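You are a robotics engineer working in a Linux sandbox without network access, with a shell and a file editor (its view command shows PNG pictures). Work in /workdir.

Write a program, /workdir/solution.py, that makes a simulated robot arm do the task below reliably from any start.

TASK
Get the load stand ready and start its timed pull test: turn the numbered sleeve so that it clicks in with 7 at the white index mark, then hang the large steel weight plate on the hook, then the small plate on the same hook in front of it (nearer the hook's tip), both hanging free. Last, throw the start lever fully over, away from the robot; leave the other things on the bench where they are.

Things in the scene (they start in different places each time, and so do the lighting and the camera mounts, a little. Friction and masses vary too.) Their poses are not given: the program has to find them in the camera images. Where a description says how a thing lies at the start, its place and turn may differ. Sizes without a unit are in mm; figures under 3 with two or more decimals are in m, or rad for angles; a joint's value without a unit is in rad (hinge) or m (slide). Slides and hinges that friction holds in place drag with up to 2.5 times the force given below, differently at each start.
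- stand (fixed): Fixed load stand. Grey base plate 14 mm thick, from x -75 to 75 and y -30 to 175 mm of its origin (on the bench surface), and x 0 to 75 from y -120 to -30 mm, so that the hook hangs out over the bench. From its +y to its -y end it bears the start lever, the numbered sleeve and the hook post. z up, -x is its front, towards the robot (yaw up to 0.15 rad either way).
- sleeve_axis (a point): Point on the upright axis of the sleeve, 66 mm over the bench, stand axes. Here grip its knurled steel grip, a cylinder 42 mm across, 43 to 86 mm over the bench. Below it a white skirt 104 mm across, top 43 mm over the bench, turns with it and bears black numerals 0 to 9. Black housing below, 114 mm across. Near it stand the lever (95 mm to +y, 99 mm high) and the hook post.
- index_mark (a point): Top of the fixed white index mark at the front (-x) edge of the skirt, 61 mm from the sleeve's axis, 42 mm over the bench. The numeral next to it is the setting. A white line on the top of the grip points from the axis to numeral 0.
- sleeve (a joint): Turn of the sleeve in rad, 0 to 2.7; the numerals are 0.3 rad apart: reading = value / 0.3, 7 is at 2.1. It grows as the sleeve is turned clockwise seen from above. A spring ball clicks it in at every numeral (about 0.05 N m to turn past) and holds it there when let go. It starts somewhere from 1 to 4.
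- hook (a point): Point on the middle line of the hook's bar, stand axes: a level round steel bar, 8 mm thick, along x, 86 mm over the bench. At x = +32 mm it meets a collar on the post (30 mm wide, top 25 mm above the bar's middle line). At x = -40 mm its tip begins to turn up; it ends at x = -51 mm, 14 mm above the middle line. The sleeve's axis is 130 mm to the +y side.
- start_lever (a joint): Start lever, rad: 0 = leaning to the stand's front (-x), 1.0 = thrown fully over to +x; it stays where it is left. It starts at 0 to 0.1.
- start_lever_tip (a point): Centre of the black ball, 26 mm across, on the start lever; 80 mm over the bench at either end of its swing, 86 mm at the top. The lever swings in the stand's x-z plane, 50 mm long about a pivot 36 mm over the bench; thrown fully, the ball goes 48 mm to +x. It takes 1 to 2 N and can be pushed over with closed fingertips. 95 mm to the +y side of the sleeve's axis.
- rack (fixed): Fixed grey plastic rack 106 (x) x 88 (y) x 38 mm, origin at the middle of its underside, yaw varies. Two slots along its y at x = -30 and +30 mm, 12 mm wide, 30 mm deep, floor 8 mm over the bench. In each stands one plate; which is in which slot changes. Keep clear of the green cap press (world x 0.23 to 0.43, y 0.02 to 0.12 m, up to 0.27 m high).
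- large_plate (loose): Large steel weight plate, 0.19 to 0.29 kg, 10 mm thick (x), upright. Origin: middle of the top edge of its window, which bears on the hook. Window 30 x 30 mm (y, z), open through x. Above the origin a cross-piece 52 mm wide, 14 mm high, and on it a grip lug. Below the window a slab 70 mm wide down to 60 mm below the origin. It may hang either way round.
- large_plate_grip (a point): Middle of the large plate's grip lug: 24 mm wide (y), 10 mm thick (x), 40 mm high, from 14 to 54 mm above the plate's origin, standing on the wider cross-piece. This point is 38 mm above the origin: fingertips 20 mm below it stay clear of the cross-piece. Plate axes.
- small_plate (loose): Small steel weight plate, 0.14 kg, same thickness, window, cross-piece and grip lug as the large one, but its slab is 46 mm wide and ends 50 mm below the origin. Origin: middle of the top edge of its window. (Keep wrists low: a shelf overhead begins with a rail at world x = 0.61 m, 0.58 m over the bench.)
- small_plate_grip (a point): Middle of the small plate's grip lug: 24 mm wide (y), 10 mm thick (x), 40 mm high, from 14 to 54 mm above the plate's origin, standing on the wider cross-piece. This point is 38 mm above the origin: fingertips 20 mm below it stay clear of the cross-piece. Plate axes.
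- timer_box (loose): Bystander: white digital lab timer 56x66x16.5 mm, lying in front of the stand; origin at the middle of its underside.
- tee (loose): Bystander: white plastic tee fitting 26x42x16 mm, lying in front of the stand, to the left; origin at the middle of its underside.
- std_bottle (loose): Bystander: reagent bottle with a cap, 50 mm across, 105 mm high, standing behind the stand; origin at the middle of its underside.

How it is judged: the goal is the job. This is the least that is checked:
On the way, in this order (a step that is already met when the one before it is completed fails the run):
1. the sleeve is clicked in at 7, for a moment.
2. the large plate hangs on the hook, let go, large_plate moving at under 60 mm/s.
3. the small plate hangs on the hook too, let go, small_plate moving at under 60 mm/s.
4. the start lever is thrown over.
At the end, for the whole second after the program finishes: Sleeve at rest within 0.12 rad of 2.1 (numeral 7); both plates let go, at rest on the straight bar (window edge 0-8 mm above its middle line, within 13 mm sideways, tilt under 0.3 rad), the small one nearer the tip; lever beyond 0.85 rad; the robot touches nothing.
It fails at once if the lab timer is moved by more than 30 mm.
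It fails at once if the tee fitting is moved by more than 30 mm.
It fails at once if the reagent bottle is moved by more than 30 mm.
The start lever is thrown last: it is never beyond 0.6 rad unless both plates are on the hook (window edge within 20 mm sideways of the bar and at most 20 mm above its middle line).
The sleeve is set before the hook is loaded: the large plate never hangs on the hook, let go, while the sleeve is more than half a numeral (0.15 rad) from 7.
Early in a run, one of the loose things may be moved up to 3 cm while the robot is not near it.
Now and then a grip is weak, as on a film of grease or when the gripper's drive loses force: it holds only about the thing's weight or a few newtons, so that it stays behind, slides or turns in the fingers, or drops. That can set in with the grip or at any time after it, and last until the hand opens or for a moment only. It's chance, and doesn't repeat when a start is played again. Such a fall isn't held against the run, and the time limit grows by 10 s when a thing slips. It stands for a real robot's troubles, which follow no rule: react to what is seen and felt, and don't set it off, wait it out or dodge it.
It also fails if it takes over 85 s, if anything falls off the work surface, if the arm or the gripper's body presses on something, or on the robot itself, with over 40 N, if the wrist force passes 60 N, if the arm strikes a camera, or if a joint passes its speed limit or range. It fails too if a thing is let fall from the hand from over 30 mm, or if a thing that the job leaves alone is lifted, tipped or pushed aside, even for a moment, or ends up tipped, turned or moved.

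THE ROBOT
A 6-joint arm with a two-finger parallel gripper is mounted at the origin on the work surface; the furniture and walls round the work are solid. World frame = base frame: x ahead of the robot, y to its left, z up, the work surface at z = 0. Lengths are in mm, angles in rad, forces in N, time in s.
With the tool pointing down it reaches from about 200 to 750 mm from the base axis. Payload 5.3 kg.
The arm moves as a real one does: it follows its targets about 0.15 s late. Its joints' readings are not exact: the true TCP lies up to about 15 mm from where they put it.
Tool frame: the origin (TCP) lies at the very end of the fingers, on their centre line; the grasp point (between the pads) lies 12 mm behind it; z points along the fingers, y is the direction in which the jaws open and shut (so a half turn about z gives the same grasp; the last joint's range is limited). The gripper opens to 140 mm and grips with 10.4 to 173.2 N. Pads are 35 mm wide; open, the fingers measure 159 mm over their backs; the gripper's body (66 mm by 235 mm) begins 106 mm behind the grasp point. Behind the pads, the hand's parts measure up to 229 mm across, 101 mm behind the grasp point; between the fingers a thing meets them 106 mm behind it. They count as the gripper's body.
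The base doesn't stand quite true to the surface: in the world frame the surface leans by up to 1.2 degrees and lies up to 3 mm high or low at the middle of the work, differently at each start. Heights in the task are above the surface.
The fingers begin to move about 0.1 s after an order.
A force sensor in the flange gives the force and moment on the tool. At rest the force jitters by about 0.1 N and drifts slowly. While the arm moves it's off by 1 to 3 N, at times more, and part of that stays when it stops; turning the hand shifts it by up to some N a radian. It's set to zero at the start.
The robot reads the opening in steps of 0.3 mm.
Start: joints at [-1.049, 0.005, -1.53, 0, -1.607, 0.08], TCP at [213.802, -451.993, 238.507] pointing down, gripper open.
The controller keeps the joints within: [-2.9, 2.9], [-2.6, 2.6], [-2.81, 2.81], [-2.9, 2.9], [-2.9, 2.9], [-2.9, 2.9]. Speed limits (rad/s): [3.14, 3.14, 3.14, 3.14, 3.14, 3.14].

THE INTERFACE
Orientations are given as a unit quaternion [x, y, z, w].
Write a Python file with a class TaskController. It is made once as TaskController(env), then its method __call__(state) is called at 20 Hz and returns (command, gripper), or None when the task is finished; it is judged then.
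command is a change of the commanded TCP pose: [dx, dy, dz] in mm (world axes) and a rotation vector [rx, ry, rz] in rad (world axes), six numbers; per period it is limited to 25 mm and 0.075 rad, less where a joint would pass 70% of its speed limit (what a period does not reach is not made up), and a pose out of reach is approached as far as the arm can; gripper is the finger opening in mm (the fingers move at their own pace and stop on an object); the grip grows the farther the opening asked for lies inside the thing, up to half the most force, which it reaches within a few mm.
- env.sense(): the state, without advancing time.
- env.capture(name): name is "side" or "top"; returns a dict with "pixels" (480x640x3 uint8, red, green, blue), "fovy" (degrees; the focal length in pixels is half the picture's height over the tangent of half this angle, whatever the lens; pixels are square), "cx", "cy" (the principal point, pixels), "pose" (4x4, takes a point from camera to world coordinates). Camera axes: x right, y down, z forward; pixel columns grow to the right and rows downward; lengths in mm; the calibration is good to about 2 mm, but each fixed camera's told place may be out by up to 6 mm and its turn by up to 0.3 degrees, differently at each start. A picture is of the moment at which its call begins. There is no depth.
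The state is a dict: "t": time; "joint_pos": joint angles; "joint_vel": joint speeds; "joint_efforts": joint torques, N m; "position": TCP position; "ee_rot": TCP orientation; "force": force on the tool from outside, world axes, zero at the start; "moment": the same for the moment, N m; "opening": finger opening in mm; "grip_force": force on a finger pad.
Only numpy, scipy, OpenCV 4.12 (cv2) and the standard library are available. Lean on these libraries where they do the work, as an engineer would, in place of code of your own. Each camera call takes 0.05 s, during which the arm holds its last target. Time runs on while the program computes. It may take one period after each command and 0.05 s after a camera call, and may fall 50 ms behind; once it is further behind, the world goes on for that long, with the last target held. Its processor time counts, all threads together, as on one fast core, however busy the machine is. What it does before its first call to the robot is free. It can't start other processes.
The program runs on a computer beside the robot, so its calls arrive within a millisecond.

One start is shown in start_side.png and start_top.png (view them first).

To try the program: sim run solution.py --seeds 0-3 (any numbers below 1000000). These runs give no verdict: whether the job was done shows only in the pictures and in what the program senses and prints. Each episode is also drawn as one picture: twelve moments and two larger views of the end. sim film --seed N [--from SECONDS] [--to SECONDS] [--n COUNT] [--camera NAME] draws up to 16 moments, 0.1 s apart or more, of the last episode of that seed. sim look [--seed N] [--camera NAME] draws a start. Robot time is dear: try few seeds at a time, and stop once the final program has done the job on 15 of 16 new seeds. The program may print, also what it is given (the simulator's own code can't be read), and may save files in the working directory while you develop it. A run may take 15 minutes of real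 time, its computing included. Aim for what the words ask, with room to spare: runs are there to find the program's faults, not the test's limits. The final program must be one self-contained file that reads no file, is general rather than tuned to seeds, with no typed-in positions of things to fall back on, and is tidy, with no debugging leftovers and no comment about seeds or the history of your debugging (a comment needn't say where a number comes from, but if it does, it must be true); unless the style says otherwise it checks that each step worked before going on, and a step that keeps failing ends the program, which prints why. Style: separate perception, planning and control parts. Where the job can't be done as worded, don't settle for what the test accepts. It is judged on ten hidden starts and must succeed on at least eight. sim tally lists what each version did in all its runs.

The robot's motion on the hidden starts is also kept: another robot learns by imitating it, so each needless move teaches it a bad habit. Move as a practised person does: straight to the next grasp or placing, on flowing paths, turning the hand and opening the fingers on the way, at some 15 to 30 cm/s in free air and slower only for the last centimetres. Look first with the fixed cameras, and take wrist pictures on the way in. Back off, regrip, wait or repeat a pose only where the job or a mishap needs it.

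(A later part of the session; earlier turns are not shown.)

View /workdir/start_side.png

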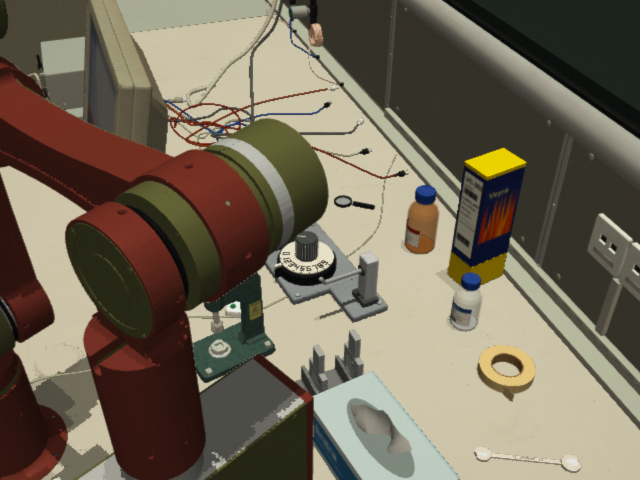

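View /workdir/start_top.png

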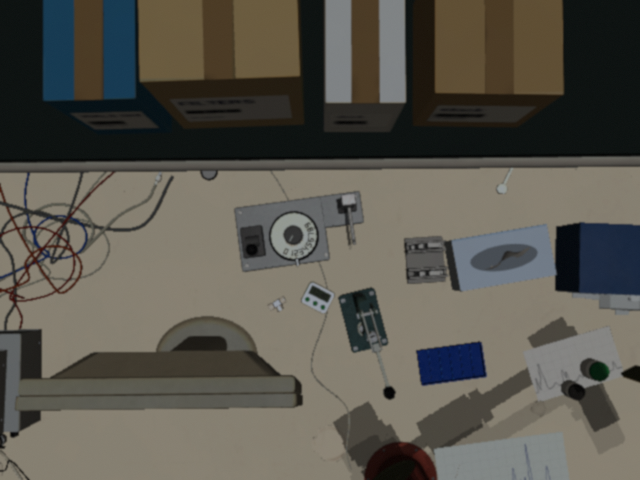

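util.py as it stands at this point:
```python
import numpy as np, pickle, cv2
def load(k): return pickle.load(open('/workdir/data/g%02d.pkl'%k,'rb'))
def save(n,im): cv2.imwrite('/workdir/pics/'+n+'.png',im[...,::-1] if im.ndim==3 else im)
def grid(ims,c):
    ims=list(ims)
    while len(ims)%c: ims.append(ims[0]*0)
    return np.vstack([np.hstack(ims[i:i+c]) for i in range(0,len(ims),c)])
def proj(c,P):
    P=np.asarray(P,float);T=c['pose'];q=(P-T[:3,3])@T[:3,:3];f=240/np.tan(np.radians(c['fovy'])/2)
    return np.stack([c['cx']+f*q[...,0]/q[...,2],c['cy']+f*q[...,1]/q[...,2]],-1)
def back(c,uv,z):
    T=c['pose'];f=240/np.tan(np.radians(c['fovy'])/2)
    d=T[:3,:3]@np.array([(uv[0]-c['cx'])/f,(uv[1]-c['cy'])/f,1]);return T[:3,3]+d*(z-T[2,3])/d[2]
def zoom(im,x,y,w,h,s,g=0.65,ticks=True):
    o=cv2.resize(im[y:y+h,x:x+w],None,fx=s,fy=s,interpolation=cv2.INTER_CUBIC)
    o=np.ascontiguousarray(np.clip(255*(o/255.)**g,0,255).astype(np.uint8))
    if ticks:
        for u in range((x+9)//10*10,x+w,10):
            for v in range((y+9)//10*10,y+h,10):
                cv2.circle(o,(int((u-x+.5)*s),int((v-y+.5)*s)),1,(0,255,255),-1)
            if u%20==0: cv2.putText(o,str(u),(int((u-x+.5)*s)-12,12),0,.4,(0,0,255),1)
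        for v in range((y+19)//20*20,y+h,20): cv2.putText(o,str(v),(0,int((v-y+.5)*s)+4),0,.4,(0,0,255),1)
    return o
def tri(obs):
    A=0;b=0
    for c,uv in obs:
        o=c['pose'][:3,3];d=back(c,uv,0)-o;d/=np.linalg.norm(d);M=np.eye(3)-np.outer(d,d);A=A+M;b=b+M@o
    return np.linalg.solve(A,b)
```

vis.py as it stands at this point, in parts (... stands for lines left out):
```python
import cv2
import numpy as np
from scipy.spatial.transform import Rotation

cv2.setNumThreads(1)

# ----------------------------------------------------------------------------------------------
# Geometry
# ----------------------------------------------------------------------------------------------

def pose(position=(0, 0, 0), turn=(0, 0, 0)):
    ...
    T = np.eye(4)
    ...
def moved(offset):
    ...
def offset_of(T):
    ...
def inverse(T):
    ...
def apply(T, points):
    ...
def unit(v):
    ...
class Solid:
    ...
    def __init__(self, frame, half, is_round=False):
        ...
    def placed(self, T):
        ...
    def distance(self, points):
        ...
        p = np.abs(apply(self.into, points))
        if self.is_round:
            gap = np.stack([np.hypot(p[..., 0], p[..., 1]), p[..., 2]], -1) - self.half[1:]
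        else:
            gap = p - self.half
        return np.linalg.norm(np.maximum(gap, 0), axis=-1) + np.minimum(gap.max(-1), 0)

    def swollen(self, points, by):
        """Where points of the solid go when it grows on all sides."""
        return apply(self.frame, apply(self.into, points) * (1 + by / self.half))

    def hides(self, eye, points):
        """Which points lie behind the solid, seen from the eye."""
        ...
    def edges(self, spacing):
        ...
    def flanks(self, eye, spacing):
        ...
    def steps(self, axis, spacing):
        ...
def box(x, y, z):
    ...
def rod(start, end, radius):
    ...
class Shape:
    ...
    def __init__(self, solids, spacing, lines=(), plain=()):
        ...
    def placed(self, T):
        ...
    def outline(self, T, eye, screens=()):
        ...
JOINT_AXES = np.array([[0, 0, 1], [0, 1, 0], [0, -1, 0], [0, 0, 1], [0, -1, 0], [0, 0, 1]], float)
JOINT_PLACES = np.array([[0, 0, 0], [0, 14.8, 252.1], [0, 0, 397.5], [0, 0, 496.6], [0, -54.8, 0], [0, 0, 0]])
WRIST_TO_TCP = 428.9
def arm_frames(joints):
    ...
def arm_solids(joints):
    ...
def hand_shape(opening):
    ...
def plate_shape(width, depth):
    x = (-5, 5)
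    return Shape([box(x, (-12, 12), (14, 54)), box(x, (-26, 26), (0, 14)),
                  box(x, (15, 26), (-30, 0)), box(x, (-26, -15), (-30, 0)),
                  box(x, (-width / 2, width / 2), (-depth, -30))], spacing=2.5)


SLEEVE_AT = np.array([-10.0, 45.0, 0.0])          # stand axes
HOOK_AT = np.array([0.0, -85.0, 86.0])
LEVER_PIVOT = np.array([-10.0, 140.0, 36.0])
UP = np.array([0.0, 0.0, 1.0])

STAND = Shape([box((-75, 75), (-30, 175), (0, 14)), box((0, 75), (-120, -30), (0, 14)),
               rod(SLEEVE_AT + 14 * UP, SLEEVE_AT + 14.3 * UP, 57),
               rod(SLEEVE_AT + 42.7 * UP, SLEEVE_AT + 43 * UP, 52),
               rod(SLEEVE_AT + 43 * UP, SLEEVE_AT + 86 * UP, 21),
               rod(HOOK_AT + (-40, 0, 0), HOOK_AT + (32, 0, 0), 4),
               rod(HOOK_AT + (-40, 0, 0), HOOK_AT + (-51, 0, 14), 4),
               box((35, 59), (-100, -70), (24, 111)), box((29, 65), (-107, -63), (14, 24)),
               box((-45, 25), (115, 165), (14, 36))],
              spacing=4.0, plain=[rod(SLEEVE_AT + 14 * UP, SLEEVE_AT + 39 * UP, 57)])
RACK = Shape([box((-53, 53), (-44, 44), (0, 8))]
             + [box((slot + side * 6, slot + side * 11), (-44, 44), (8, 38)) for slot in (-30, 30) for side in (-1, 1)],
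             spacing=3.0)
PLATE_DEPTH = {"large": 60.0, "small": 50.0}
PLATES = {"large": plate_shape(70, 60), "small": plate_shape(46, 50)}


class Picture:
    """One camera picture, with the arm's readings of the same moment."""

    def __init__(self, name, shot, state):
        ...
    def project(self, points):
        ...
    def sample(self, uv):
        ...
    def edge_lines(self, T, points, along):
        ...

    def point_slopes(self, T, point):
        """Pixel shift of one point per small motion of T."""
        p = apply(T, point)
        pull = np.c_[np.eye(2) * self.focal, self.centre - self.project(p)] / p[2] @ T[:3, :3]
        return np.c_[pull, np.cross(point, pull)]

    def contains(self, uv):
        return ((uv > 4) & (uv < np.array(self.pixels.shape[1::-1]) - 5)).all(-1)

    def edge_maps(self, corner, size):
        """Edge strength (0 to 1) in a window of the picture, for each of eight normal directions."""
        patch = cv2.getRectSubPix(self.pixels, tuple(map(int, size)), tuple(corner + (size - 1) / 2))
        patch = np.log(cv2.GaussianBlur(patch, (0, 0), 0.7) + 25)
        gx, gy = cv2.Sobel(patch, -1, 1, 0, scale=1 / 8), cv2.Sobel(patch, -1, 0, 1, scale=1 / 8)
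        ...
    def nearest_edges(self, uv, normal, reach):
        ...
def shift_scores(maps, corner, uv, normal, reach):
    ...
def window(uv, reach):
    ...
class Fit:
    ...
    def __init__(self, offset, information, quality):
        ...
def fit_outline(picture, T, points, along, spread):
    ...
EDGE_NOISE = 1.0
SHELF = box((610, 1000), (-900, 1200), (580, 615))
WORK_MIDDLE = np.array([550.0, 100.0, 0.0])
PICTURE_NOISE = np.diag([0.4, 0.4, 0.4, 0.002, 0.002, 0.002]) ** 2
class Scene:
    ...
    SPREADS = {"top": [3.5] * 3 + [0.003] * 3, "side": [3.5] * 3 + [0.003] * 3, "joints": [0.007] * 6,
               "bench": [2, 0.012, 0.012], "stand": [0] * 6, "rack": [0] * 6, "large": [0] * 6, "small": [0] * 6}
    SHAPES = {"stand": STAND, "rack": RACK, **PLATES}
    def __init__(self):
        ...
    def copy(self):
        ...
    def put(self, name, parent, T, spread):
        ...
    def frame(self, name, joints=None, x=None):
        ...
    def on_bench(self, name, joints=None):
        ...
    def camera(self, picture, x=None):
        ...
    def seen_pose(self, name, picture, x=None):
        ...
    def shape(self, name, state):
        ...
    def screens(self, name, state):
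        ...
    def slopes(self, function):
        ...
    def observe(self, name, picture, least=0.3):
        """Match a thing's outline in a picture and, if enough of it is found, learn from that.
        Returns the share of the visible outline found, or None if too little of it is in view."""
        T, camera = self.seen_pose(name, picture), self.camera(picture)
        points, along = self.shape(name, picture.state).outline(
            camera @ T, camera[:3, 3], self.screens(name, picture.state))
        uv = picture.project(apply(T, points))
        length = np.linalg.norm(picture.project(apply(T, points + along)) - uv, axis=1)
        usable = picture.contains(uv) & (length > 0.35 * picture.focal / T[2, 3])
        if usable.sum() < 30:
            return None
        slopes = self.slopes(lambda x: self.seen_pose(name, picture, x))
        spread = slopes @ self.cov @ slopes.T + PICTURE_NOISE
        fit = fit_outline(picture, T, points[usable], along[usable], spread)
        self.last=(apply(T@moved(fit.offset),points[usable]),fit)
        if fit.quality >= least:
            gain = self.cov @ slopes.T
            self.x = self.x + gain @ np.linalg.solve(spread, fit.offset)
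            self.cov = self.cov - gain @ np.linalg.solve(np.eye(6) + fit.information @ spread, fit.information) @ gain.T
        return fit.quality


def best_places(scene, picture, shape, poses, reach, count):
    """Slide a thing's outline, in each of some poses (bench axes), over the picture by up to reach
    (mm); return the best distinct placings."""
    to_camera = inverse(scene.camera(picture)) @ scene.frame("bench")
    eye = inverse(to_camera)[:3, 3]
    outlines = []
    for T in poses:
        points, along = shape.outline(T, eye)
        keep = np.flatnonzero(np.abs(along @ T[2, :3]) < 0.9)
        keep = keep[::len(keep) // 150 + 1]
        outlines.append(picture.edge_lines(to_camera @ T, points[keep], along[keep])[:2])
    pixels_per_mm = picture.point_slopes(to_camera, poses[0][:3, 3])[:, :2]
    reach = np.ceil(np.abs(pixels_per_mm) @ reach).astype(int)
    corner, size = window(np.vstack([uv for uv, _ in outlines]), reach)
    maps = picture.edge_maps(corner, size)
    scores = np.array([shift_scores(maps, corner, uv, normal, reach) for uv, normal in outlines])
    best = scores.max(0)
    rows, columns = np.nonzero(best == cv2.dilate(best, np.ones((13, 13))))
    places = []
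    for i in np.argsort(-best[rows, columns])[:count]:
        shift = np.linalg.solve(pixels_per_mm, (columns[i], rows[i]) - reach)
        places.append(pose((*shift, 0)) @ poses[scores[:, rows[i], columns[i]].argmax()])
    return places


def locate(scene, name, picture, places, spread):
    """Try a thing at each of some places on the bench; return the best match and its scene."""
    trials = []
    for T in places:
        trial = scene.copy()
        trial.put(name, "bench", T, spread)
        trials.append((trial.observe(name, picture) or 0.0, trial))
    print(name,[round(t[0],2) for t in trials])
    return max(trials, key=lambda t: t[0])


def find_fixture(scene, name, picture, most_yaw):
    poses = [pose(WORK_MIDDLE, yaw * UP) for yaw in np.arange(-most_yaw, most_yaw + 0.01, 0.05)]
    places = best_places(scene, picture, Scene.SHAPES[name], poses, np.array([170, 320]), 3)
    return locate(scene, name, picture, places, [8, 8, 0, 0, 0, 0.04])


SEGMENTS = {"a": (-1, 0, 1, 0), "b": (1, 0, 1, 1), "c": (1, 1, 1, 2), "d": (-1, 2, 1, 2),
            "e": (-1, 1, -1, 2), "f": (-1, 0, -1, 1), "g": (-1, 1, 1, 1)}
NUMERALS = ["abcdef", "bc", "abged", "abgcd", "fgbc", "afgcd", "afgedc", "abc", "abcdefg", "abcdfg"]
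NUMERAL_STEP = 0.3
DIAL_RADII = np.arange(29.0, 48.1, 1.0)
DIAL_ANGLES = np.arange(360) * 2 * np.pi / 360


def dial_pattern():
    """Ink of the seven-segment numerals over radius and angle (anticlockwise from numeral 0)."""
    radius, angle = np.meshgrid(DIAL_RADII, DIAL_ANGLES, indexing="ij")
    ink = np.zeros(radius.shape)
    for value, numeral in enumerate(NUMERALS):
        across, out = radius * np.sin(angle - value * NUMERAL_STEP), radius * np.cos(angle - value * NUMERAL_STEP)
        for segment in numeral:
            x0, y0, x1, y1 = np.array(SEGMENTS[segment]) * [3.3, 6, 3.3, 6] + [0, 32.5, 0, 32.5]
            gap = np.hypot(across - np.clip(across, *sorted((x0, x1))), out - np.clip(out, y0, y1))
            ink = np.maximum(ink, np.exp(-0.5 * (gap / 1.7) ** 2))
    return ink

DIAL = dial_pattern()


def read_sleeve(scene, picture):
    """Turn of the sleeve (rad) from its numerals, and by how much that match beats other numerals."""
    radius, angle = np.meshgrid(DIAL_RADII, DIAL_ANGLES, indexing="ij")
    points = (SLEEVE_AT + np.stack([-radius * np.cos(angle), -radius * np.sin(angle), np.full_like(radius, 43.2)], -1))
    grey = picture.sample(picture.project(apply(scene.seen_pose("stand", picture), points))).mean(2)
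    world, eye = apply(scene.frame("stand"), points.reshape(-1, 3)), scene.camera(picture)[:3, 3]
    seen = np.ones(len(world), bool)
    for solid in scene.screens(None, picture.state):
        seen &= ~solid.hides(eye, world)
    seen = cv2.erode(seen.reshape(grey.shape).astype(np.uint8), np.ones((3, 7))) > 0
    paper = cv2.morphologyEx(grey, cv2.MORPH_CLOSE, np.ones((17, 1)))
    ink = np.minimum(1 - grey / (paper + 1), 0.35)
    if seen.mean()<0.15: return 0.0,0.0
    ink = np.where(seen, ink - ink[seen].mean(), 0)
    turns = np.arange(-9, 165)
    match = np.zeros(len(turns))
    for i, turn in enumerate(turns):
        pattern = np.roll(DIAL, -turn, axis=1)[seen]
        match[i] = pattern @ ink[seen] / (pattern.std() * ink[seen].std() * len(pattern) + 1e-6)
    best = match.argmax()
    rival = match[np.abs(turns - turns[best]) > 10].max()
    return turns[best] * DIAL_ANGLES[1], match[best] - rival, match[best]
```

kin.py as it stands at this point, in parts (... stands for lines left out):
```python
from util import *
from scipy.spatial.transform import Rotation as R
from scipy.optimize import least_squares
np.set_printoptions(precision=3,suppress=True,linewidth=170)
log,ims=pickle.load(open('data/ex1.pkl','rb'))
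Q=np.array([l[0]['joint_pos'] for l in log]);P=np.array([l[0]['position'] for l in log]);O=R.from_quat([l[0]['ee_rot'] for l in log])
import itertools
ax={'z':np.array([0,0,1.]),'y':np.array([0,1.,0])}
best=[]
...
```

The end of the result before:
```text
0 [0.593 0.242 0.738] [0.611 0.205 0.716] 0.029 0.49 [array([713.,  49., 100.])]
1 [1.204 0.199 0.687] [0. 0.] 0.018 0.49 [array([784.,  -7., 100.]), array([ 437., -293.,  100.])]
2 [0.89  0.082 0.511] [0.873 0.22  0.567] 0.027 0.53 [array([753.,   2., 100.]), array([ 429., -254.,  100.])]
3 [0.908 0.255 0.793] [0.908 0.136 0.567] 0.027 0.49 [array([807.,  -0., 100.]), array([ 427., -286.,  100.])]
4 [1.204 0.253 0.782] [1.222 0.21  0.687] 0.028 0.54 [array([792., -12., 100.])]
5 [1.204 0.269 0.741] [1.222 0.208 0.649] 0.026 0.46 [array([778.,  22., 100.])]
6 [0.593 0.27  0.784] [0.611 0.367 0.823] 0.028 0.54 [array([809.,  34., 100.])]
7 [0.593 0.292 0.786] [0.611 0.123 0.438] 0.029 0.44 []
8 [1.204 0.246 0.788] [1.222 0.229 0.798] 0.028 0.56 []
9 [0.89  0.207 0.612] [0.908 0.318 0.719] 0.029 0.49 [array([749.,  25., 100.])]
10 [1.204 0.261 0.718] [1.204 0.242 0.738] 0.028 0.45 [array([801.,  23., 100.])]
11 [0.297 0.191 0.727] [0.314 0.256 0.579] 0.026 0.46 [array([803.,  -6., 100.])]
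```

```bash
cd /workdir; python3 - <<'E'
s=open('vis.py').read()
s=s[:s.index('def best_places')]
s=s.replace("from scipy.spatial.transform import Rotation\n","from scipy.interpolate import BSpline\nfrom scipy.optimize import least_squares\nfrom scipy.spatial.transform import Rotation\n")
s=s.replace("        self.last=(apply(T@moved(fit.offset),points[usable]),fit)\n","")
v=open('vis.py').read()
dial=v[v.index('SEGMENTS = '):v.index('def read_sleeve')]
s+='''
def best_places(scene, picture, shape, poses, reach, count):
    """Slide a thing's outline, in each of some poses (bench axes), over the picture by up to reach
    (mm); return the best distinct placings."""
    to_camera = inverse(scene.camera(picture)) @ scene.frame("bench")
    eye = inverse(to_camera)[:3, 3]
    outlines = []
    for T in poses:
        points, along = shape.outline(T, eye)
        keep = np.flatnonzero(np.abs(along @ T[2, :3]) < 0.9)
        keep = keep[::len(keep) // 150 + 1]
        outlines.append(picture.edge_lines(to_camera @ T, points[keep], along[keep])[:2])
    pixels_per_mm = picture.point_slopes(to_camera, poses[0][:3, 3])[:, :2]
    reach = np.ceil(np.abs(pixels_per_mm) @ reach).astype(int)
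    corner, size = window(np.vstack([uv for uv, _ in outlines]), reach)
    maps = picture.edge_maps(corner, size)
    scores = np.array([shift_scores(maps, corner, uv, normal, reach) for uv, normal in outlines])
    best = scores.max(0)
    rows, columns = np.nonzero(best == cv2.dilate(best, np.ones((13, 13))))
    places = []
    for i in np.argsort(-best[rows, columns])[:count]:
        shift = np.linalg.solve(pixels_per_mm, (columns[i], rows[i]) - reach)
        places.append(pose((*shift, 0)) @ poses[scores[:, rows[i], columns[i]].argmax()])
    return places


def find_fixture(scene, name, picture, most_yaw):
    """Search the whole work area for the stand or the rack; return the match's quality and the new scene."""
    poses = [pose(WORK_MIDDLE, yaw * UP) for yaw in np.arange(-most_yaw, most_yaw + 0.01, 0.05)]
    trials = []
    for T in best_places(scene, picture, Scene.SHAPES[name], poses, np.array([170, 320]), 3):
        trial = scene.copy()
        trial.put(name, "bench", T, [8, 8, 0, 0, 0, 0.04])
        trials.append((trial.observe(name, picture, least=0.2) or 0.0, trial))
    return max(trials, key=lambda trial: trial[0])


def in_slot(name, slot, slide=0.0):
    return pose((slot, slide, SLOT_FLOOR + PLATE_DEPTH[name]))


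def survey_rack(scene, pictures):
    """Match the rack and both plates together in several pictures, to tell which plate stands in
    which slot, and where.  Returns by how much the chosen order beats the other one."""
    rack = scene.on_bench("rack")
    turns = np.linspace(-0.09, 0.09, 7)
    grid = np.stack(np.meshgrid(np.arange(-12.0, 13), np.arange(-30.0, 31), indexing="ij"), -1)
    parts = {"rack": (RACK, np.eye(4))}
    parts.update({(name, slot): (PLATES[name], in_slot(name, slot)) for name in PLATES for slot in SLOTS})
    scores = {key: np.zeros((len(turns), *grid.shape[:2]), np.float32) for key in parts}
    reach = np.array([26, 26])
    for picture in pictures:
        to_camera = inverse(scene.camera(picture)) @ scene.frame("bench")
        eye = scene.camera(picture)[:3, 3]
        screens = scene.screens(None, picture.state)
        corner, size = window(picture.project(apply(to_camera @ rack, RACK_BOUNDS.corners())), reach + 6)
        maps = picture.edge_maps(corner, size)
        for key, (shape, place) in parts.items():
            points, along = shape.outline(scene.frame("rack") @ place, eye, screens)
            keep = np.flatnonzero(picture.broadside(to_camera @ rack @ place, points, along))
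            share, keep = min(1.0, len(keep) / 60), keep[::len(keep) // 120 + 1]
            for i, turn in enumerate(turns if len(keep) else []):
                T = to_camera @ rack @ pose(turn=turn * UP) @ place
                uv, normal, _ = picture.edge_lines(T, points[keep], along[keep])
                at = (grid @ picture.point_slopes(T, np.zeros(3))[:, :2].T + reach).astype(np.float32)
                score = shift_scores(maps, corner, uv, normal, reach)
                scores[key][i] += share * cv2.remap(score, at[..., 0], at[..., 1], cv2.INTER_LINEAR)
    orders = []
    for slots in (SLOTS, SLOTS[::-1]):
        total = scores["rack"] - (np.abs(grid[..., 1]) > 12)
        for name, slot in zip(PLATES, slots):
            total = total + maximum_filter(scores[name, slot], (1, 1, 2 * SLOT_PLAY[name] + 1))
        orders.append((total.max(), np.unravel_index(total.argmax(), total.shape), slots))
    (second, _, _), (first, (i, row, column), slots) = sorted(orders, key=lambda order: order[0])
    scene.put("rack", "bench", rack @ pose(turn=turns[i] * UP) @ pose((*grid[row, column], 0)), [1, 1.5, 0, 0, 0, 0.02])
    for name, slot in zip(PLATES, slots):
        play = SLOT_PLAY[name]
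        slide = scores[name, slot][i, row, column - play:column + play + 1].argmax() - play
        scene.put(name, "rack", in_slot(name, slot, slide), IN_SLOT_SPREAD)
    return first - second


'''+dial+'''def read_sleeve(scene, picture):
    """Turn of the sleeve (rad) read from its numerals, or None if they can't be made out."""
    radius, angle = np.meshgrid(DIAL_RADII, DIAL_ANGLES, indexing="ij")
    points = SLEEVE_AT + np.stack([-radius * np.cos(angle), -radius * np.sin(angle), np.full_like(radius, 43.2)], -1)
    grey = picture.sample(picture.project(apply(scene.seen_pose("stand", picture), points))).mean(2)
    sparse = apply(scene.frame("stand"), points[::3, ::3])
    seen = np.ones(sparse.shape[:2], bool)
    for solid in scene.screens(None, picture.state):
        seen &= ~solid.hides(scene.camera(picture)[:3, 3], sparse.reshape(-1, 3)).reshape(seen.shape)
    seen = cv2.resize(cv2.erode(seen.astype(np.uint8), np.ones((3, 3))), grey.shape[::-1]) > 0
    if seen.mean() < 0.2:
        return None
    paper = cv2.morphologyEx(grey, cv2.MORPH_CLOSE, np.ones((17, 1)))
    ink = np.minimum(1 - grey / (paper + 1), 0.35)[seen]
    turns = np.arange(-9, 165)
    patterns = np.array([np.roll(DIAL, -turn, axis=1)[seen] for turn in turns])
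    match = patterns @ (ink - ink.mean()) / (patterns.std(1) * ink.std() * len(ink) + 1e-6)
    best = match.argmax()
    rival = match[np.abs(turns - turns[best]) > 10].max()
    if match[best] < 0.4 or match[best] - rival < 0.06:
        return None
    return turns[best] * DIAL_ANGLES[1]
'''
s=s.replace('''    def contains(self, uv):
        return ((uv > 4) & (uv < np.array(self.pixels.shape[1::-1]) - 5)).all(-1)
''','''    def broadside(self, T, points, along):
        """Which edge points lie in the picture, on edges that are not seen end-on."""
        uv = self.project(apply(T, points))
        length = np.linalg.norm(self.project(apply(T, points + along)) - uv, axis=1)
        inside = ((uv > 4) & (uv < np.array(self.pixels.shape[1::-1]) - 5)).all(1)
        return inside & (length > 0.35 * self.focal / T[2, 3])
''')
s=s.replace('''        uv = picture.project(apply(T, points))
        length = np.linalg.norm(picture.project(apply(T, points + along)) - uv, axis=1)
        usable = picture.contains(uv) & (length > 0.35 * picture.focal / T[2, 3])
''','''        usable = picture.broadside(T, points, along)
''')
s=s.replace("from scipy.optimize","from scipy.ndimage import maximum_filter\nfrom scipy.optimize")
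s=s.replace('''    def swollen(''','''    def corners(self):
        return apply(self.frame, self.half * (2 * np.indices((2, 2, 2)).reshape(3, -1).T - 1))

    def swollen(''')
s=s.replace('PLATE_DEPTH = ','''RACK_BOUNDS = box((-53, 53), (-44, 44), (0, 122))     # with the plates in it
SLOTS, SLOT_FLOOR = (-30.0, 30.0), 8.0
SLOT_PLAY = {"large": 5, "small": 17}
IN_SLOT_SPREAD = [0.7, 2.0, 0.1, 0, 0.015, 0.01]
PLATE_DEPTH = ''')
open('p1.py','w').write(s)
E
cat > p2.py <<'E'


# ----------------------------------------------------------------------------------------------
# Planning.  A stance of the hand is (x, y, z, yaw, lean) in bench axes: the fingers point down,
# turned by yaw about the vertical, their tips leading by lean about the jaws' axis.
# ----------------------------------------------------------------------------------------------

CAP_PRESS = box((230, 430), (20, 120), (0, 270))
FURNITURE = [SHELF, CAP_PRESS,
             box((180, 315), (215, 750), (0, 450)), box((180, 345), (250, 700), (0, 360)),    # monitor
             box((420, 590), (-650, -125), (0, 135)),                                       # cartons
             box((700, 1000), (-200, 400), (0, 110)), box((790, 1000), (-200, 400), (0, 250))]   # back row
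STAND_BOUNDS = [box((-75, 75), (-30, 175), (0, 43)), box((-31, 11), (24, 66), (0, 86)),
                box((-55, 35), (-89, -81), (0, 104)), box((29, 75), (-120, -30), (0, 24)),
                box((35, 59), (-100, -70), (0, 111)), box((-47, 27), (115, 165), (0, 99))]
CLEARANCE = 20.0
FREE_SPEED, ACCELERATION = 230.0, 650.0             # mm/s, mm/s^2
STANCE_SCALE = np.array([1, 1, 1, 170.0, 380.0])    # mm of path that a change of each number counts as


def hand_poses(stances):
    stances = np.asarray(stances, float)
    c, s, cl, sl = (f(stances[..., i]) for i in (3, 4) for f in (np.cos, np.sin))
    T = np.zeros(stances.shape[:-1] + (4, 4))
    T[..., :3, 0] = np.stack([c * cl, s * cl, sl], -1)
    T[..., :3, 1] = np.stack([s, -c, 0 * c], -1)
    T[..., :3, 2] = np.stack([c * sl, s * sl, -cl], -1)
    T[..., :3, 3], T[..., 3, 3] = stances[..., :3], 1
    return T


def yaw_of(T):
    return np.arctan2(T[1, 0], T[0, 0])


def stance_of(T):
    return np.r_[T[:3, 3], yaw_of(T), np.arcsin(T[2, 0])]


def lattice(*axes):
    return np.stack(np.meshgrid(*axes), -1).reshape(-1, 3)


class Room:
    """The obstacles (boxes, bench axes), and how far the arm with what it holds stays from them."""

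    def __init__(self, obstacles, opening, load=()):
        self.into = np.array([solid.into for solid in obstacles])
        self.halves = np.array([solid.half for solid in obstacles])
        span = opening / 2 + 10
        self.probes = np.vstack([lattice((-18, 0, 18), np.linspace(-span, span, 5), [0]),
                                 lattice((-18, 18), (-span, span), (-40, -80)),
                                 lattice((-33, 33), np.linspace(-117, 117, 5), (-115, -248)), *load])

    def gaps(self, stances):
        """Clearance from each obstacle, for each stance."""
        T = hand_poses(stances)
        tcp, fingers = T[:, None, :3, 3], T[:, None, :3, 2]
        wrist = tcp - WRIST_TO_TCP * fingers
        left = unit(np.cross(wrist * [1, 1, 0], fingers))
        balls = np.concatenate([wrist + np.array([[-5], [60], [135]]) * left, tcp - 330 * fingers], 1)
        points = np.concatenate([self.probes @ T[:, :3, :3].transpose(0, 2, 1) + tcp, balls], 1)
        local = points.reshape(-1, 3) @ self.into[:, :3, :3].transpose(0, 2, 1) + self.into[:, None, :3, 3]
        x, y, z = (np.abs(local) - self.halves[:, None]).transpose(2, 0, 1)
        outside = np.sqrt(np.maximum(x, 0) ** 2 + np.maximum(y, 0) ** 2 + np.maximum(z, 0) ** 2)
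        gap = (outside + np.minimum(np.maximum(np.maximum(x, y), z), 0)).reshape(-1, *points.shape[:2])
        gap[:, :, len(self.probes):] -= WRIST_RADIUS
        return gap.min(2).T


WRIST_RADIUS = 45.0


def best_lean(stances, opening):
    """The least lean that keeps the hand and wrist clear of the furniture in all the stances."""
    room = Room(FURNITURE, opening)
    leans = np.arange(-0.2, 0.41, 0.02)
    trials = np.repeat(np.array(stances, float)[None], len(leans), 0)
    trials[..., 4] = leans[:, None]
    gaps = room.gaps(trials.reshape(-1, 5)).reshape(len(leans), len(stances), -1).min(1)
    gaps[:, FURNITURE.index(CAP_PRESS)] += 15       # the press fills only part of its keep-out box
    return leans[(-(np.maximum(CLEARANCE - gaps, 0) ** 2).sum(1) - 40 * np.abs(leans)).argmax()]


def spline_weights(count, per_span):
    """Weights of the control points for evenly spread samples of a quadratic spline."""
    knots = np.r_[0, 0, np.arange(count - 1), count - 2, count - 2]
    return BSpline.design_matrix(np.linspace(0, count - 2, (count - 2) * per_span + 1), knots, 2).toarray()


class Path:
    """A smooth, timed path from rest to rest along control points (stance and speed limit)."""

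    def __init__(self, controls):
        controls = np.array(controls, float)
        if len(controls) == 2:
            controls = np.array([controls[0], controls.mean(0), controls[1]])
        samples = spline_weights(len(controls), 30) @ controls
        self.stances, speed = samples[:, :5], samples[:, 5]
        steps = np.diff(self.stances * STANCE_SCALE, axis=0)
        lengths = np.maximum(np.linalg.norm(steps, axis=1), 1e-6)
        bend = np.linalg.norm(np.diff(unit(steps), axis=0), axis=1) / lengths[1:]
        speed = np.r_[0, np.minimum(speed[1:-1], np.sqrt(ACCELERATION / np.maximum(bend, 1e-6))), 0]
        for i in range(1, len(speed)):
            speed[i] = min(speed[i], np.sqrt(speed[i - 1] ** 2 + 2 * ACCELERATION * lengths[i - 1]))
        for i in range(len(speed) - 2, -1, -1):
            speed[i] = min(speed[i], np.sqrt(speed[i + 1] ** 2 + 2 * ACCELERATION * lengths[i]))
        self.times = np.r_[0, np.cumsum(2 * lengths / (speed[1:] + speed[:-1]))]
        self.duration, self.end = self.times[-1], self.stances[-1]
        self.lefts = np.r_[np.cumsum(np.linalg.norm(steps[::-1, :3], axis=1))[::-1], 0]

    def at(self, time):
        return np.array([np.interp(time, self.times, column) for column in self.stances.T])

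    def left(self, time):
        """Length of the way still to go."""
        return np.interp(time, self.times, self.lefts)


def route(leaving, arriving, room, fixed_lean=False):
    """Join a given way out to a given way in by two free control points, placed for a short,
    smooth path that keeps its distance from the obstacles."""
    a, b = np.array(leaving[-1], float), np.array(arriving[0], float)
    controls = np.array([*leaving, a + (b - a) / 3, b - (b - a) / 3, *arriving], float)
    free = slice(len(leaving), len(leaving) + 2)
    controls[free, 5] = FREE_SPEED
    weights = spline_weights(len(controls), 7)
    sway = weights[:, free].sum(1)
    weights, sway = weights[sway > 0.05], np.minimum(3 * sway[sway > 0.05, None], 1)
    wanted = np.clip(room.gaps(np.array([a[:5], b[:5]])).min(0), 6, CLEARANCE)
    axes = [0, 1, 2] if fixed_lean else [0, 1, 2, 4]

    def bent(change):
        out = controls.copy()
        out[free, axes] += change.reshape(2, -1) / STANCE_SCALE[axes]
        return out

    def costs(change):
        stances = bent(change)[:, :5]
        legs = np.diff(stances[free.start - 1:free.stop + 1] * STANCE_SCALE, axis=0)
        crowding = np.maximum(wanted - room.gaps(weights @ stances), 0) * sway
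        return np.r_[legs.ravel(), 12 * np.linalg.norm(crowding, axis=1)]

    side = unit(np.cross(b[:3] - a[:3], UP))
    guesses = [np.tile(np.r_[aside * side + rise * UP, lean][:len(axes)], 2)
               for aside in (0, -45, 45, -90, 90) for rise, lean in ((0, 0), (40, 60), (90, 90))]
    guess = min(guesses, key=lambda change: np.square(costs(change)).sum())
    change = least_squares(lambda d: costs(guess + 20 * d), 0 * guess, ftol=0.01, max_nfev=8).x
    return Path(bent(guess + 20 * change))


def point(stance, speed, rise=0.0, lean=None):
    """A control point at, or straight above, a stance."""
    return np.r_[stance[:2], stance[2] + rise, stance[3], stance[4] if lean is None else lean, speed]


def above(stance, speed, rise, opening):
    """A control point above a stance, leaning as far as the shelf asks."""
    return point(stance, speed, rise, best_lean([point(stance, speed, rise + 10)[:5]], opening))


def obstacles(scene, joints, without=None):
    solids = FURNITURE + [solid.placed(scene.on_bench("stand")) for solid in STAND_BOUNDS]
    plates = [name for name in PLATES if name in scene.mounts]
    if not plates:
        return solids + [RACK_BOUNDS.placed(scene.on_bench("rack"))]
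    solids.append(box((-53, 53), (-44, 44), (0, 38)).placed(scene.on_bench("rack")))
    for name in plates:
        if name != without:
            T = scene.on_bench(name, joints)
            solids += [box((-5, 5), (-35, 35), (-PLATE_DEPTH[name], 14)).placed(T), PLATES[name].solids[0].placed(T)]
    return solids


KNOB_HEIGHT = 57.0            # of the fingertips on the sleeve's grip
LUG_HOLD = np.array([0.0, 0.0, 20.0])      # fingertips in plate axes
HANG_AT = {"large": 11.0, "small": -19.0}  # along the bar
THREAD_HEIGHT, REST_HEIGHT = 22.0, 4.0     # of the window's top edge over the bar's middle line


def knob_stance(scene, yaw):
    return np.r_[apply(scene.on_bench("stand"), SLEEVE_AT + KNOB_HEIGHT * UP), yaw, 0.0]


def lug_stance(scene, name, lean):
    T = scene.on_bench(name)
    return np.r_[apply(T, LUG_HOLD), yaw_of(T), lean]


def hook_stance(scene, hold, along, height, lean):
    """The stance that puts a plate, with the fingertips at hold in its axes, on the hook's line."""
    T = scene.on_bench("stand")
    return np.r_[apply(T, HOOK_AT + (along, 0, height) + hold), yaw_of(T), lean]


def lever_stance(scene, along, height, lean):
    T = scene.on_bench("stand")
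    return np.r_[apply(T, (LEVER_PIVOT[0] + along, LEVER_PIVOT[1], height)), yaw_of(T), lean]
E
cat > p3.py <<'E'


# ----------------------------------------------------------------------------------------------
# Control
# ----------------------------------------------------------------------------------------------

PERIOD = 0.05


class Failure(Exception):
    """A step can't be done; the program ends."""


class Arm:
    """Turns stances into commands, allowing for the estimated errors of the joints' readings."""

    def __init__(self, env, state):
        self.env, self.state, self.scene = env, state, Scene()
        self.sent = self.told_pose()
        self.aim, self.fix = stance_of(self.sent), np.zeros(6)
        self.give = np.zeros(3)
        self.opening = state["opening"]
        self.free_air = []
        self.bias = np.zeros(6)
        self.zero = np.zeros(3)

    @property
    def joints(self):
        return self.state["joint_pos"]

    def told_pose(self):
        return pose(self.state["position"], Rotation.from_quat(self.state["ee_rot"]).as_rotvec())

    def true_pose(self):
        return self.scene.on_bench("hand", self.joints)

    def look(self, camera):
        state = self.env.sense()
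        return Picture(camera, self.env.capture(camera), state)

    def settle_aim(self):
        """Take the present commanded pose as the stance to go on from."""
        self.aim = stance_of(self.true_pose() @ inverse(self.told_pose()) @ self.sent)
        self.fix, self.give = difference(self.sent, hand_poses(self.aim)), np.zeros(3)

    def learn_force_bias(self):
        """Fit the sensor's offset, which turns with the hand, to readings taken in free air."""
        rows = np.vstack([np.c_[turn, np.eye(3)] for turn, _ in self.free_air])
        forces = np.concatenate([force for _, force in self.free_air])
        self.bias = np.linalg.solve(rows.T @ rows + 0.02 * np.eye(6), rows.T @ forces)

    def force(self):
        return self.state["force"] - self.told_pose()[:3, :3] @ self.bias[:3] - self.bias[3:] - self.zero

    def tare(self, share=1.0):
        self.zero = self.zero + share * self.force()

    def tick(self, adapt=True):
        """One period with the present aim."""
        if adapt:
            self.fix += 0.25 * (difference(self.told_pose(), self.true_pose()) - self.fix)
        target = hand_poses(self.aim)
        target = corrected(target, self.fix + np.r_[self.give, 0, 0, 0])
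        step = difference(target, self.sent)
        step /= max(1.0, np.linalg.norm(step[:3]) / 24, np.linalg.norm(step[3:]) / 0.074)
        self.sent = corrected(self.sent, step)
        yield step, self.opening

    def wait(self, seconds, each=None):
        for _ in range(round(seconds / PERIOD)):
            if each:
                each()
            yield from self.tick(adapt=False)

    def follow(self, path, goal=None, looks=(), watch=None, adapt=True):
        """Run along a path.  goal() gives its end as now estimated, and the path is shifted to suit;
        looks are (way left, action) pairs; watch(way left) may stop the move by returning a reason."""
        looks, time, shift = list(looks), 0.0, np.zeros(5)
        planned = goal() if goal else None
        while True:
            left = path.left(time)
            reason = watch(left) if watch else None
            if reason:
                return reason
            wanted = goal() - planned if goal else shift
            shift = shift + 0.3 * (wanted - shift)
            behind = np.linalg.norm((wanted - shift)[:3])
            if time >= path.duration and behind < 0.3 and not looks:
                return None
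            looking = bool(looks) and left <= looks[0][0]
            time += PERIOD * (1.5 if looking else 1.0) * (1.0 if behind < 1 + 0.05 * left else 0.3)
            self.aim = path.at(time) + shift
            yield from self.tick(adapt)
            if looking:
                looks.pop(0)[1]()
                time += PERIOD * 0.5


def difference(A, B):
    """Shift and turn (world axes) that take pose B to pose A."""
    return np.r_[A[:3, 3] - B[:3, 3], Rotation.from_matrix(A[:3, :3] @ B[:3, :3].T).as_rotvec()]


def corrected(T, change):
    out = pose(turn=change[3:]) @ T
    out[:3, 3] = T[:3, 3] + change[:3]
    return out


SETTING = 7 * NUMERAL_STEP
KNOB_WIDTH, KNOB_OPEN = 42.0, 64.0
LUG_WIDTH, LUG_OPEN = 24.0, 44.0


class Job:
    def __init__(self, env, state):
        self.arm = Arm(env, state)

    @property
    def scene(self):
        return self.arm.scene

    def see(self, camera, *names):
        picture = self.arm.look(camera)
        return picture, [self.scene.observe(name, picture) for name in names]

    def looks(self, *plan):
        return [(left, partial(self.see, camera, *names)) for left, camera, *names in plan]

    def room(self, without=None, load=()):
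        return Room(obstacles(self.scene, self.arm.joints, without), self.arm.opening, load)

    def run(self):
        turn = self.survey()
        yield from self.set_sleeve(turn)
        for name in PLATES:
            yield from self.hang(name)
        yield from self.throw_lever()

    def survey(self):
        arm = self.arm
        self.first = top = arm.look("top")
        for name, most_yaw in (("stand", 0.2), ("rack", 0.6)):
            quality, arm.scene = find_fixture(self.scene, name, top, most_yaw)
            if quality < 0.25:
                raise Failure(f"the {name} was not found")
        self.see("side", "stand")
        arm.settle_aim()
        return read_sleeve(self.scene, top)

    def set_sleeve(self, turn):
        arm = self.arm
        todo = SETTING - round(turn / NUMERAL_STEP) * NUMERAL_STEP
        goal = partial(knob_stance, self.scene, todo / 2)
        arm.opening = KNOB_OPEN
        path = route([point(arm.aim, FREE_SPEED)], [above(goal(), 150, 55, KNOB_OPEN), point(goal(), 90, 20), point(goal(), 50)], self.room())

        def record(left):
            arm.free_air.append((arm.told_pose()[:3, :3], arm.state["force"]))

        yield from arm.follow(path, goal, self.looks((450, "side", "hand"), (300, "top", "hand"), (210, "side", "hand", "stand"),
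                                                     (140, "top", "hand"), (90, "side", "hand", "stand"), (50, "top", "hand"), (25, "side", "hand", "stand")), record)
        arm.learn_force_bias()
        arm.opening = KNOB_WIDTH + 4
        yield from arm.wait(0.2, partial(arm.tare, 0.5))

        def comply(left=None):
            force = arm.force() * [1, 1, 0]
            arm.give += np.clip(0.02 * unit(force) * max(np.linalg.norm(force) - 2.0, 0), -0.5, 0.5)

        for _ in range(30):
            arm.opening -= 0.5
            yield from arm.wait(PERIOD, comply)
            if arm.state["grip_force"] > 25:
                break
        self.note("knob0")
        end = arm.aim - [0, 0, 0, todo, 0]
        yield from arm.follow(Path([point(arm.aim, 170), point(end, 170)]), watch=comply, adapt=False)
        yield from arm.wait(0.3, comply)
        self.note("knob1")
        arm.opening = KNOB_OPEN
        yield from arm.wait(0.1)
        side, top = arm.look("side"), arm.look("top")
        print("sleeve", turn, read_sleeve(self.scene, side))
        print("margin", survey_rack(self.scene, [side, top]))
        for picture in (top, side):
            print([self.scene.observe(name, picture) for name in ("rack", *PLATES)])
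        arm.settle_aim()
        self.leaving = [point(arm.aim, 100), point(arm.aim, 140, 20), above(arm.aim, 180, 55, KNOB_OPEN)]

    def note(self, tag):
        pass

    def hang(self, name):
        arm, scene = self.arm, self.scene
        grasp = lug_stance(scene, name, 0.0)
        lean = best_lean([grasp, grasp + [0, 0, 55, 0, 0], hook_stance(scene, LUG_HOLD, -72, THREAD_HEIGHT, 0),
                          hook_stance(scene, LUG_HOLD, HANG_AT[name], 50, 0)], LUG_OPEN)
        goal = partial(lug_stance, scene, name, lean)
        path = route(self.leaving, [point(goal(), 150, 60), point(goal(), 90, 25), point(goal(), 50)], self.room())

        def narrow(left):
            if left < path.lefts[0] - 45:
                arm.opening = LUG_OPEN

        yield from arm.follow(path, goal, self.looks((130, "side", "hand", name), (90, "top", "hand"), (45, "side", "hand", name)), narrow)
        arm.opening = LUG_WIDTH + 3
        yield from arm.wait(0.15, partial(arm.tare, 0.5))
        arm.opening = LUG_WIDTH - 6
        yield from arm.wait(0.3)
        self.note("lug")
        held = inverse(arm.true_pose()) @ scene.on_bench(name)
        upright = inverse(hand_poses([0, 0, 0, 0, lean]))
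        upright[:3, 3] = held[:3, 3] * [1, 0, 1]
        scene.put(name, "hand", upright, [2, 0.2, 3, 0.005, 0.025, 0.005])

        def hold():
            T = scene.mounts[name][1] @ moved(scene.x[scene.part[name]])
            return -hand_poses([0, 0, 0, 0, lean])[:3, :3] @ (T @ [0, 0, -15, 1])[:3] - 15 * UP

        def on_hook(along, height):
            return hook_stance(scene, hold(), along, height, lean)

        x = HANG_AT[name]
        load = apply(upright, lattice((-5, 5), np.linspace(-35, 35, 4), np.linspace(-PLATE_DEPTH[name], 10, 3)))
        arriving = [point(on_hook(-76, THREAD_HEIGHT), 110), point(on_hook(-60, THREAD_HEIGHT), 55), point(on_hook(-40, THREAD_HEIGHT), 55),
                    point(on_hook(-30, THREAD_HEIGHT - 4), 70), point(on_hook(x, 12), 50), point(on_hook(x, REST_HEIGHT + 3), 25), point(on_hook(x, REST_HEIGHT - 3), 15)]
        path = route([point(arm.aim, 80), point(arm.aim, 110, 25), point(arm.aim, 160, 50)], arriving, self.room(name, [load]), fixed_lean=True)
        inside = x + 76 + 20

        def watch(left):
            if arm.state["opening"] < LUG_WIDTH - 4:
                return "lost"
            if left > inside:
                arm.tare(0.3)
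            elif left < 12 and arm.force()[2] > 4:
                return "seated"
            elif np.linalg.norm(arm.force()) > 15:
                return "blocked"

        reason = yield from arm.follow(path, partial(on_hook, x, 0), self.looks((inside + 70, "side", "hand", name), (inside + 35, "top", "hand"), (inside + 8, "side", "hand", name, "stand")), watch)
        yield from arm.wait(0.2)
        self.note("seat")
        print(name, reason, "lean", lean, "hold", hold())
        if reason in ("lost", "blocked"):
            raise Failure(reason)
        arm.opening = LUG_OPEN
        scene.put(name, "stand", pose(HOOK_AT + (x, 0, REST_HEIGHT)), [4, 1.5, 0.3, 0.08, 0.03, 0.05])
        yield from arm.wait(0.2)
        print("hung", self.see("side", name)[1])
        self.leaving = [point(arm.aim, 100), point(arm.aim, 140, 25), point(arm.aim, 180, 58)]

    def throw_lever(self):
        arm, scene = self.arm, self.scene
        lean = best_lean([lever_stance(scene, -70, 120, 0), lever_stance(scene, -68, 66, 0), lever_stance(scene, -5, 66, 0)], 6)
        at = partial(lever_stance, scene, lean=lean)
        arriving = [point(at(-72, 105), 160), point(at(-72, 66), 100), point(at(-55, 66), 80), point(at(-15, 66), 60), point(at(-4, 66), 25)]
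        path = route(self.leaving, arriving, self.room())

        def watch(left):
            if left < path.lefts[0] - 55:
                arm.opening = 6.0
            if left > 65:
                arm.tare(0.3)
            elif np.linalg.norm(arm.force()) > 9:
                return "stop"

        print("lever", (yield from arm.follow(path, partial(at, 0, 66), self.looks((130, "side", "hand")), watch)))
        self.note("lever")
        yield from arm.follow(Path([point(arm.aim, 100), point(at(-25, 68), 120), point(at(-45, 90), 150)]))
        yield from arm.wait(0.2)
        self.see("side", *PLATES)
        self.arm.look("top")


class TaskController:
    def __init__(self, env):
        self.env, self.job, self.steps = env, None, None

    def __call__(self, state):
        if self.job is None:
            self.job = Job(self.env, state)
            self.steps = self.job.run()
        self.job.arm.state = state
        try:
            return next(self.steps, None)
        except Failure as why:
            print(f"Stopped: {why}")
            return None
E
sed -i '1i from functools import partial\n' p1.py
cat > devtail.py <<'E'


import pickle, time as _time, os as _os
np.set_printoptions(precision=2,suppress=True,linewidth=170)
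LOG=dict(ticks=[],pics=[],obs=[],notes=[],paths=[])
_look=Arm.look
def look(self,camera):
    p=_look(self,camera);p.idx=len(LOG['pics'])
    LOG['pics'].append((camera,dict(pixels=p.pixels.astype(np.uint8),pose=p.told_pose,cx=p.centre[0],cy=p.centre[1],fovy=np.degrees(2*np.arctan(240/p.focal))),p.state,snap(self.scene)));return p
Arm.look=look
def snap(s): return (s.x.copy(),s.cov.copy(),dict(s.mounts))
_obs=Scene.observe
def obs(self,name,picture,*a,**k):
    b=snap(self);q=_obs(self,name,picture,*a,**k);LOG['obs'].append((name,picture.idx,q,b,snap(self)));return q
Scene.observe=obs
def note(self,tag):
    a=self.arm;H=a.true_pose();S=self.scene.on_bench('stand')
    LOG['notes'].append((tag,a.state['t']))
    if tag.startswith('knob'): extra=apply(inverse(H)@S,SLEEVE_AT+69*UP)
    else: extra=apply(inverse(S),H[:3,3])-(HOOK_AT if tag=='seat' else 0)
    print(tag,'t=%.1f'%a.state['t'],extra,'F',a.force(),'grip',round(a.state['grip_force'],1),round(a.state['opening'],1),round(a.opening,1),'give',a.give)
Job.note=note
_call=TaskController.__call__
def call(self,state):
    t0=_time.process_time()
    try: c=_call(self,state)
    except Exception:
        import traceback;print(traceback.format_exc());c=None
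    a=self.job.arm
    LOG['ticks'].append(dict(state,cpu=_time.process_time()-t0,aim=a.aim.copy(),sent=a.sent.copy(),F=a.force(),cmd=a.opening,true=a.true_pose(),give=a.give.copy()))
    if c is None:
        LOG['final']=snap(a.scene)
        st=offset_of(a.scene.on_bench('stand'))[[0,1,5]] if 'stand' in a.scene.mounts else np.zeros(3)
        n='r%d_%d'%(_time.time()%100000,_os.getpid()%1000);print('LOG',n,'stand',st,'rack',offset_of(a.scene.on_bench('rack'))[[0,1,5]])
        pickle.dump(LOG,open('/workdir/data/%s.pkl'%n,'wb'))
    return c
TaskController.__call__=call
E
cat > mk.sh <<'E'
cat p1.py p2.py p3.py > solution.py; cat solution.py devtail.py > dev.py
E
sh mk.sh; cat > t5.py <<'E'
from util import *
from solution import *
import time
np.set_printoptions(precision=2,suppress=True,linewidth=170)
for k in range(12):
    d=load(k)
    top=Picture('top',d['top'],d['st']);side=Picture('side',d['side'],d['st'])
    sc=Scene();q,sc=find_fixture(sc,'stand',top,.2);q,sc=find_fixture(sc,'rack',top,.6);sc.observe('stand',side);t0=time.time()
    g=knob_stance(sc,.7);room=Room(obstacles(sc,None),64)
    p=route([np.r_[213.8,-452,238,-1.13,0,230]],[above(g,150,55,64),point(g,90,20),point(g,50)],room);t1=time.time()
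    print(k,'dur %.1f len %.0f cpu %.3f'%(p.duration,p.lefts[0],t1-t0),room.gaps(p.stances).min(0).round(),p.stances[:,[2,4]].max(0))
    m=survey_rack(sc,[top,side]);print('   ',round(m,3),sc.mounts['large'][1][:2,3],sc.mounts['small'][1][:2,3],offset_of(sc.on_bench('rack'))[[0,1,5]],round(time.time()-t1,3))
E
python3 t5.py
```

```text
0 dur 5.0 len 877 cpu 0.016 [ 47.  20. 103.  78.  39.  98. 166.  14. -21.  21.  54.  33.  25.  34.] [238.   0.]
    0.233 [30. -4.] [-30.  -6.] [496.39 -60.11   0.06] 0.053
1 dur 5.2 len 909 cpu 0.019 [ 31.  16. 130. 104.  39.  77. 135.  14. -21.  19.  54.  35.  25.  28.] [238.     0.02]
    0.197 [30. -3.] [-30.  -6.] [555.76 -24.73  -0.23] 0.058
2 dur 5.3 len 880 cpu 0.015 [ 17.  21. 143. 121.  39.  29.  59.  14. -21.  19.  53.  47.  26.  49.] [238.     0.21]
    0.267 [-30.   1.] [30. -1.] [635.91 -62.59  -0.35] 0.055
3 dur 5.0 len 854 cpu 0.015 [ 24.  16. 113.  98.  62.  64. 105.  14. -21.  28.  53.  46.  26.  35.] [238.     0.19]
    0.277 [-30.  -2.] [30.  0.] [528.17  -7.82   0.12] 0.054
4 dur 5.2 len 845 cpu 0.021 [ 16.  20. 151. 135.  37.  22.  52.  14. -21.  20.  51.  41.  28.  22.] [238.     0.21]
    0.287 [30. -2.] [-30.   0.] [599.06 -42.37  -0.04] 0.055
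5 dur 5.4 len 959 cpu 0.018 [ 59.  13.  70.  60.  52. 112. 184.  14. -21.  21.  51.  16.  28.  50.] [238.   0.]
    0.11 [30. -4.] [-30.  -4.] [509.19 -61.57   0.07] 0.055
6 dur 4.8 len 819 cpu 0.018 [ 30.  18. 135. 106.  27.  75. 133.  14. -21.  20.  54.  37.  25.  21.] [238.     0.02]
    0.255 [30. -2.] [-30.  -2.] [502.89 -61.63  -0.26] 0.054
7 dur 5.0 len 856 cpu 0.023 [ 87.  15.  68.  39.  99. 130. 205.  14. -21.  37.  54.  38.  25.  76.] [253.89   0.15]
    0.111 [30.  0.] [-30.  -4.] [522.33 -63.92  -0.17] 0.056
8 dur 4.9 len 853 cpu 0.019 [ 27.  22. 140. 111.  30.  68. 119.  14. -21.  18.  51.  22.  28.  20.] [238.     0.05]
    0.027 [-30.   0.] [30. -4.] [517.26 -35.58  -0.08] 0.057
9 dur 4.9 len 797 cpu 0.016 [ 19.  19. 159. 146.  20.  43.  73.  14. -21.  19.  52.  46.  26.   8.] [238.     0.17]
    0.027 [-30.  -1.] [30. 16.] [706.99 174.54  -0.08] 0.045
10 dur 5.3 len 857 cpu 0.022 [ 16.  33. 150. 134.  57.  16.  46.  14. -21.  29.  53.  55.  26.  17.] [238.     0.23]
    0.102 [30. -3.] [-30.  -7.] [522.1   83.2   -0.32] 0.057
11 dur 5.1 len 892 cpu 0.019 [ 30.  18. 136. 106.  36.  73. 129.  14. -21.  18.  51.  20.  28.  30.] [238.     0.03]
    0.281 [30. -2.] [-30.   0.] [522.22 -60.69  -0.05] 0.055
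```

```bash
cd /workdir; cat > t6.py <<'E'
from util import *
from solution import *
np.set_printoptions(precision=2,suppress=True,linewidth=170)
true=[(496,-61,.04),(555,-25,-.21),(636,-63,-.35),(528,-8,.12),(599,-42,-.04),(509,-61,.09),(503,-62,-.26),(522,-64,-.17),(517,-36,-.13),(521,-58,-.16),(521,81,-.31),(522,-61,-.06)]
base=Shape([box((-53,53),(-44,44),(7.7,8))],3.)
comp=Shape(RACK.solids+[s.placed(pose((x,0,63))) for x in SLOTS for s in PLATES['small'].solids[:2]],3.)
def scores(scene,picture,shape,poses,reach):
    to_camera = inverse(scene.camera(picture)) @ scene.frame("bench");eye = inverse(to_camera)[:3, 3];outlines = []
    for T in poses:
        points, along = shape.outline(T, eye)
        keep = np.flatnonzero(np.abs(along @ T[2, :3]) < 0.9);keep = keep[::len(keep) // 150 + 1]
        outlines.append(picture.edge_lines(to_camera @ T, points[keep], along[keep])[:2])
    ppm = picture.point_slopes(to_camera, poses[0][:3, 3])[:, :2]
    reach = np.ceil(np.abs(ppm) @ reach).astype(int)
    corner, size = window(np.vstack([uv for uv, _ in outlines]), reach)
    maps = picture.edge_maps(corner, size)
    S=np.array([shift_scores(maps, corner, uv, normal, reach) for uv, normal in outlines])
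    g=np.stack(np.meshgrid(np.arange(S.shape[2]),np.arange(S.shape[1])),-1)-reach
    return S,g@np.linalg.inv(ppm).T+poses[0][:2,3]
yaws=np.arange(-.6,.61,.05)
for k in range(12):
    d=load(k);top=Picture('top',d['top'],d['st']);sc=Scene()
    poses=[pose((550,0,0),y*UP) for y in yaws];R={}
    for n,sh in (('rack',RACK),('base',base),('comp',comp)): R[n],XY=scores(sc,top,sh,poses,np.array([170,320]))
    sh=min(r.shape[1] for r in R.values());R['b+c']=(R['base']+R['comp'])/2
    near=np.linalg.norm(XY-true[k][:2],axis=-1)<20;o=''
    for n,S in R.items():
        a=S*near;i=np.unravel_index(a.argmax(),a.shape);o+=' | %s %.2f %.2f %s %.2f'%(n,a.max(),(S*~near).max(),(XY[i[1:]]-true[k][:2]).round(),yaws[i[0]]-true[k][2])
    print(k,o)
E
python3 t6.py
```

```text
0  | rack 0.45 0.35 [ 3. -8.] 0.01 | base 0.73 0.66 [ 1. -8.] 0.01 | comp 0.44 0.33 [-1. -8.] 0.01 | b+c 0.58 0.40 [-1. -8.] 0.01
1  | rack 0.47 0.39 [-8.  2.] 0.01 | base 0.72 0.65 [-5. -0.] 0.01 | comp 0.45 0.39 [-1. -0.] -0.04 | b+c 0.57 0.41 [-3. -0.] 0.01
2  | rack 0.62 0.52 [-1. -1.] 0.00 | base 0.64 0.68 [-4. -3.] 0.00 | comp 0.63 0.51 [-4. -1.] 0.00 | b+c 0.63 0.43 [-4. -1.] 0.00
3  | rack 0.35 0.41 [ 1. -3.] -0.02 | base 0.50 0.63 [-4. -5.] 0.03 | comp 0.35 0.38 [-4. -5.] 0.08 | b+c 0.41 0.40 [-4. -5.] 0.03
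4  | rack 0.60 0.45 [-4. -1.] 0.04 | base 0.81 0.68 [-2. -1.] -0.01 | comp 0.57 0.43 [-4. -1.] 0.04 | b+c 0.68 0.43 [-4. -1.] 0.04
5  | rack 0.43 0.34 [-0. -1.] 0.06 | base 0.66 0.67 [-0. -8.] 0.01 | comp 0.43 0.32 [-3. -8.] -0.09 | b+c 0.51 0.41 [-0. -8.] 0.01
6  | rack 0.49 0.40 [-8. -2.] 0.01 | base 0.69 0.67 [-3. -7.] 0.01 | comp 0.49 0.40 [-5. -5.] 0.06 | b+c 0.58 0.41 [-5. -7.] 0.01
7  | rack 0.46 0.34 [ 4. -4.] -0.03 | base 0.72 0.68 [ 2. -2.] 0.02 | comp 0.49 0.33 [-1.  0.] -0.03 | b+c 0.58 0.43 [-1. -2.] 0.02
8  | rack 0.47 0.37 [-5.  0.] -0.02 | base 0.65 0.68 [-1. -2.] -0.02 | comp 0.47 0.35 [-5.  0.] -0.02 | b+c 0.52 0.41 [-1. -2.] -0.02
9  | rack 0.47 0.48 [-3. -3.] -0.04 | base 0.58 0.60 [ 2. -5.] 0.01 | comp 0.45 0.44 [ 2. -7.] -0.04 | b+c 0.50 0.43 [ 4. -3.] 0.01
10  | rack 0.44 0.38 [-4. -4.] -0.04 | base 0.62 0.66 [-4. -7.] 0.01 | comp 0.49 0.34 [-4. -2.] 0.01 | b+c 0.54 0.40 [-4. -4.] 0.01
11  | rack 0.56 0.48 [-3. -3.] -0.04 | base 0.79 0.50 [-6. -3.] 0.01 | comp 0.57 0.46 [-6. -3.] 0.01 | b+c 0.68 0.46 [-6. -3.] 0.01
```

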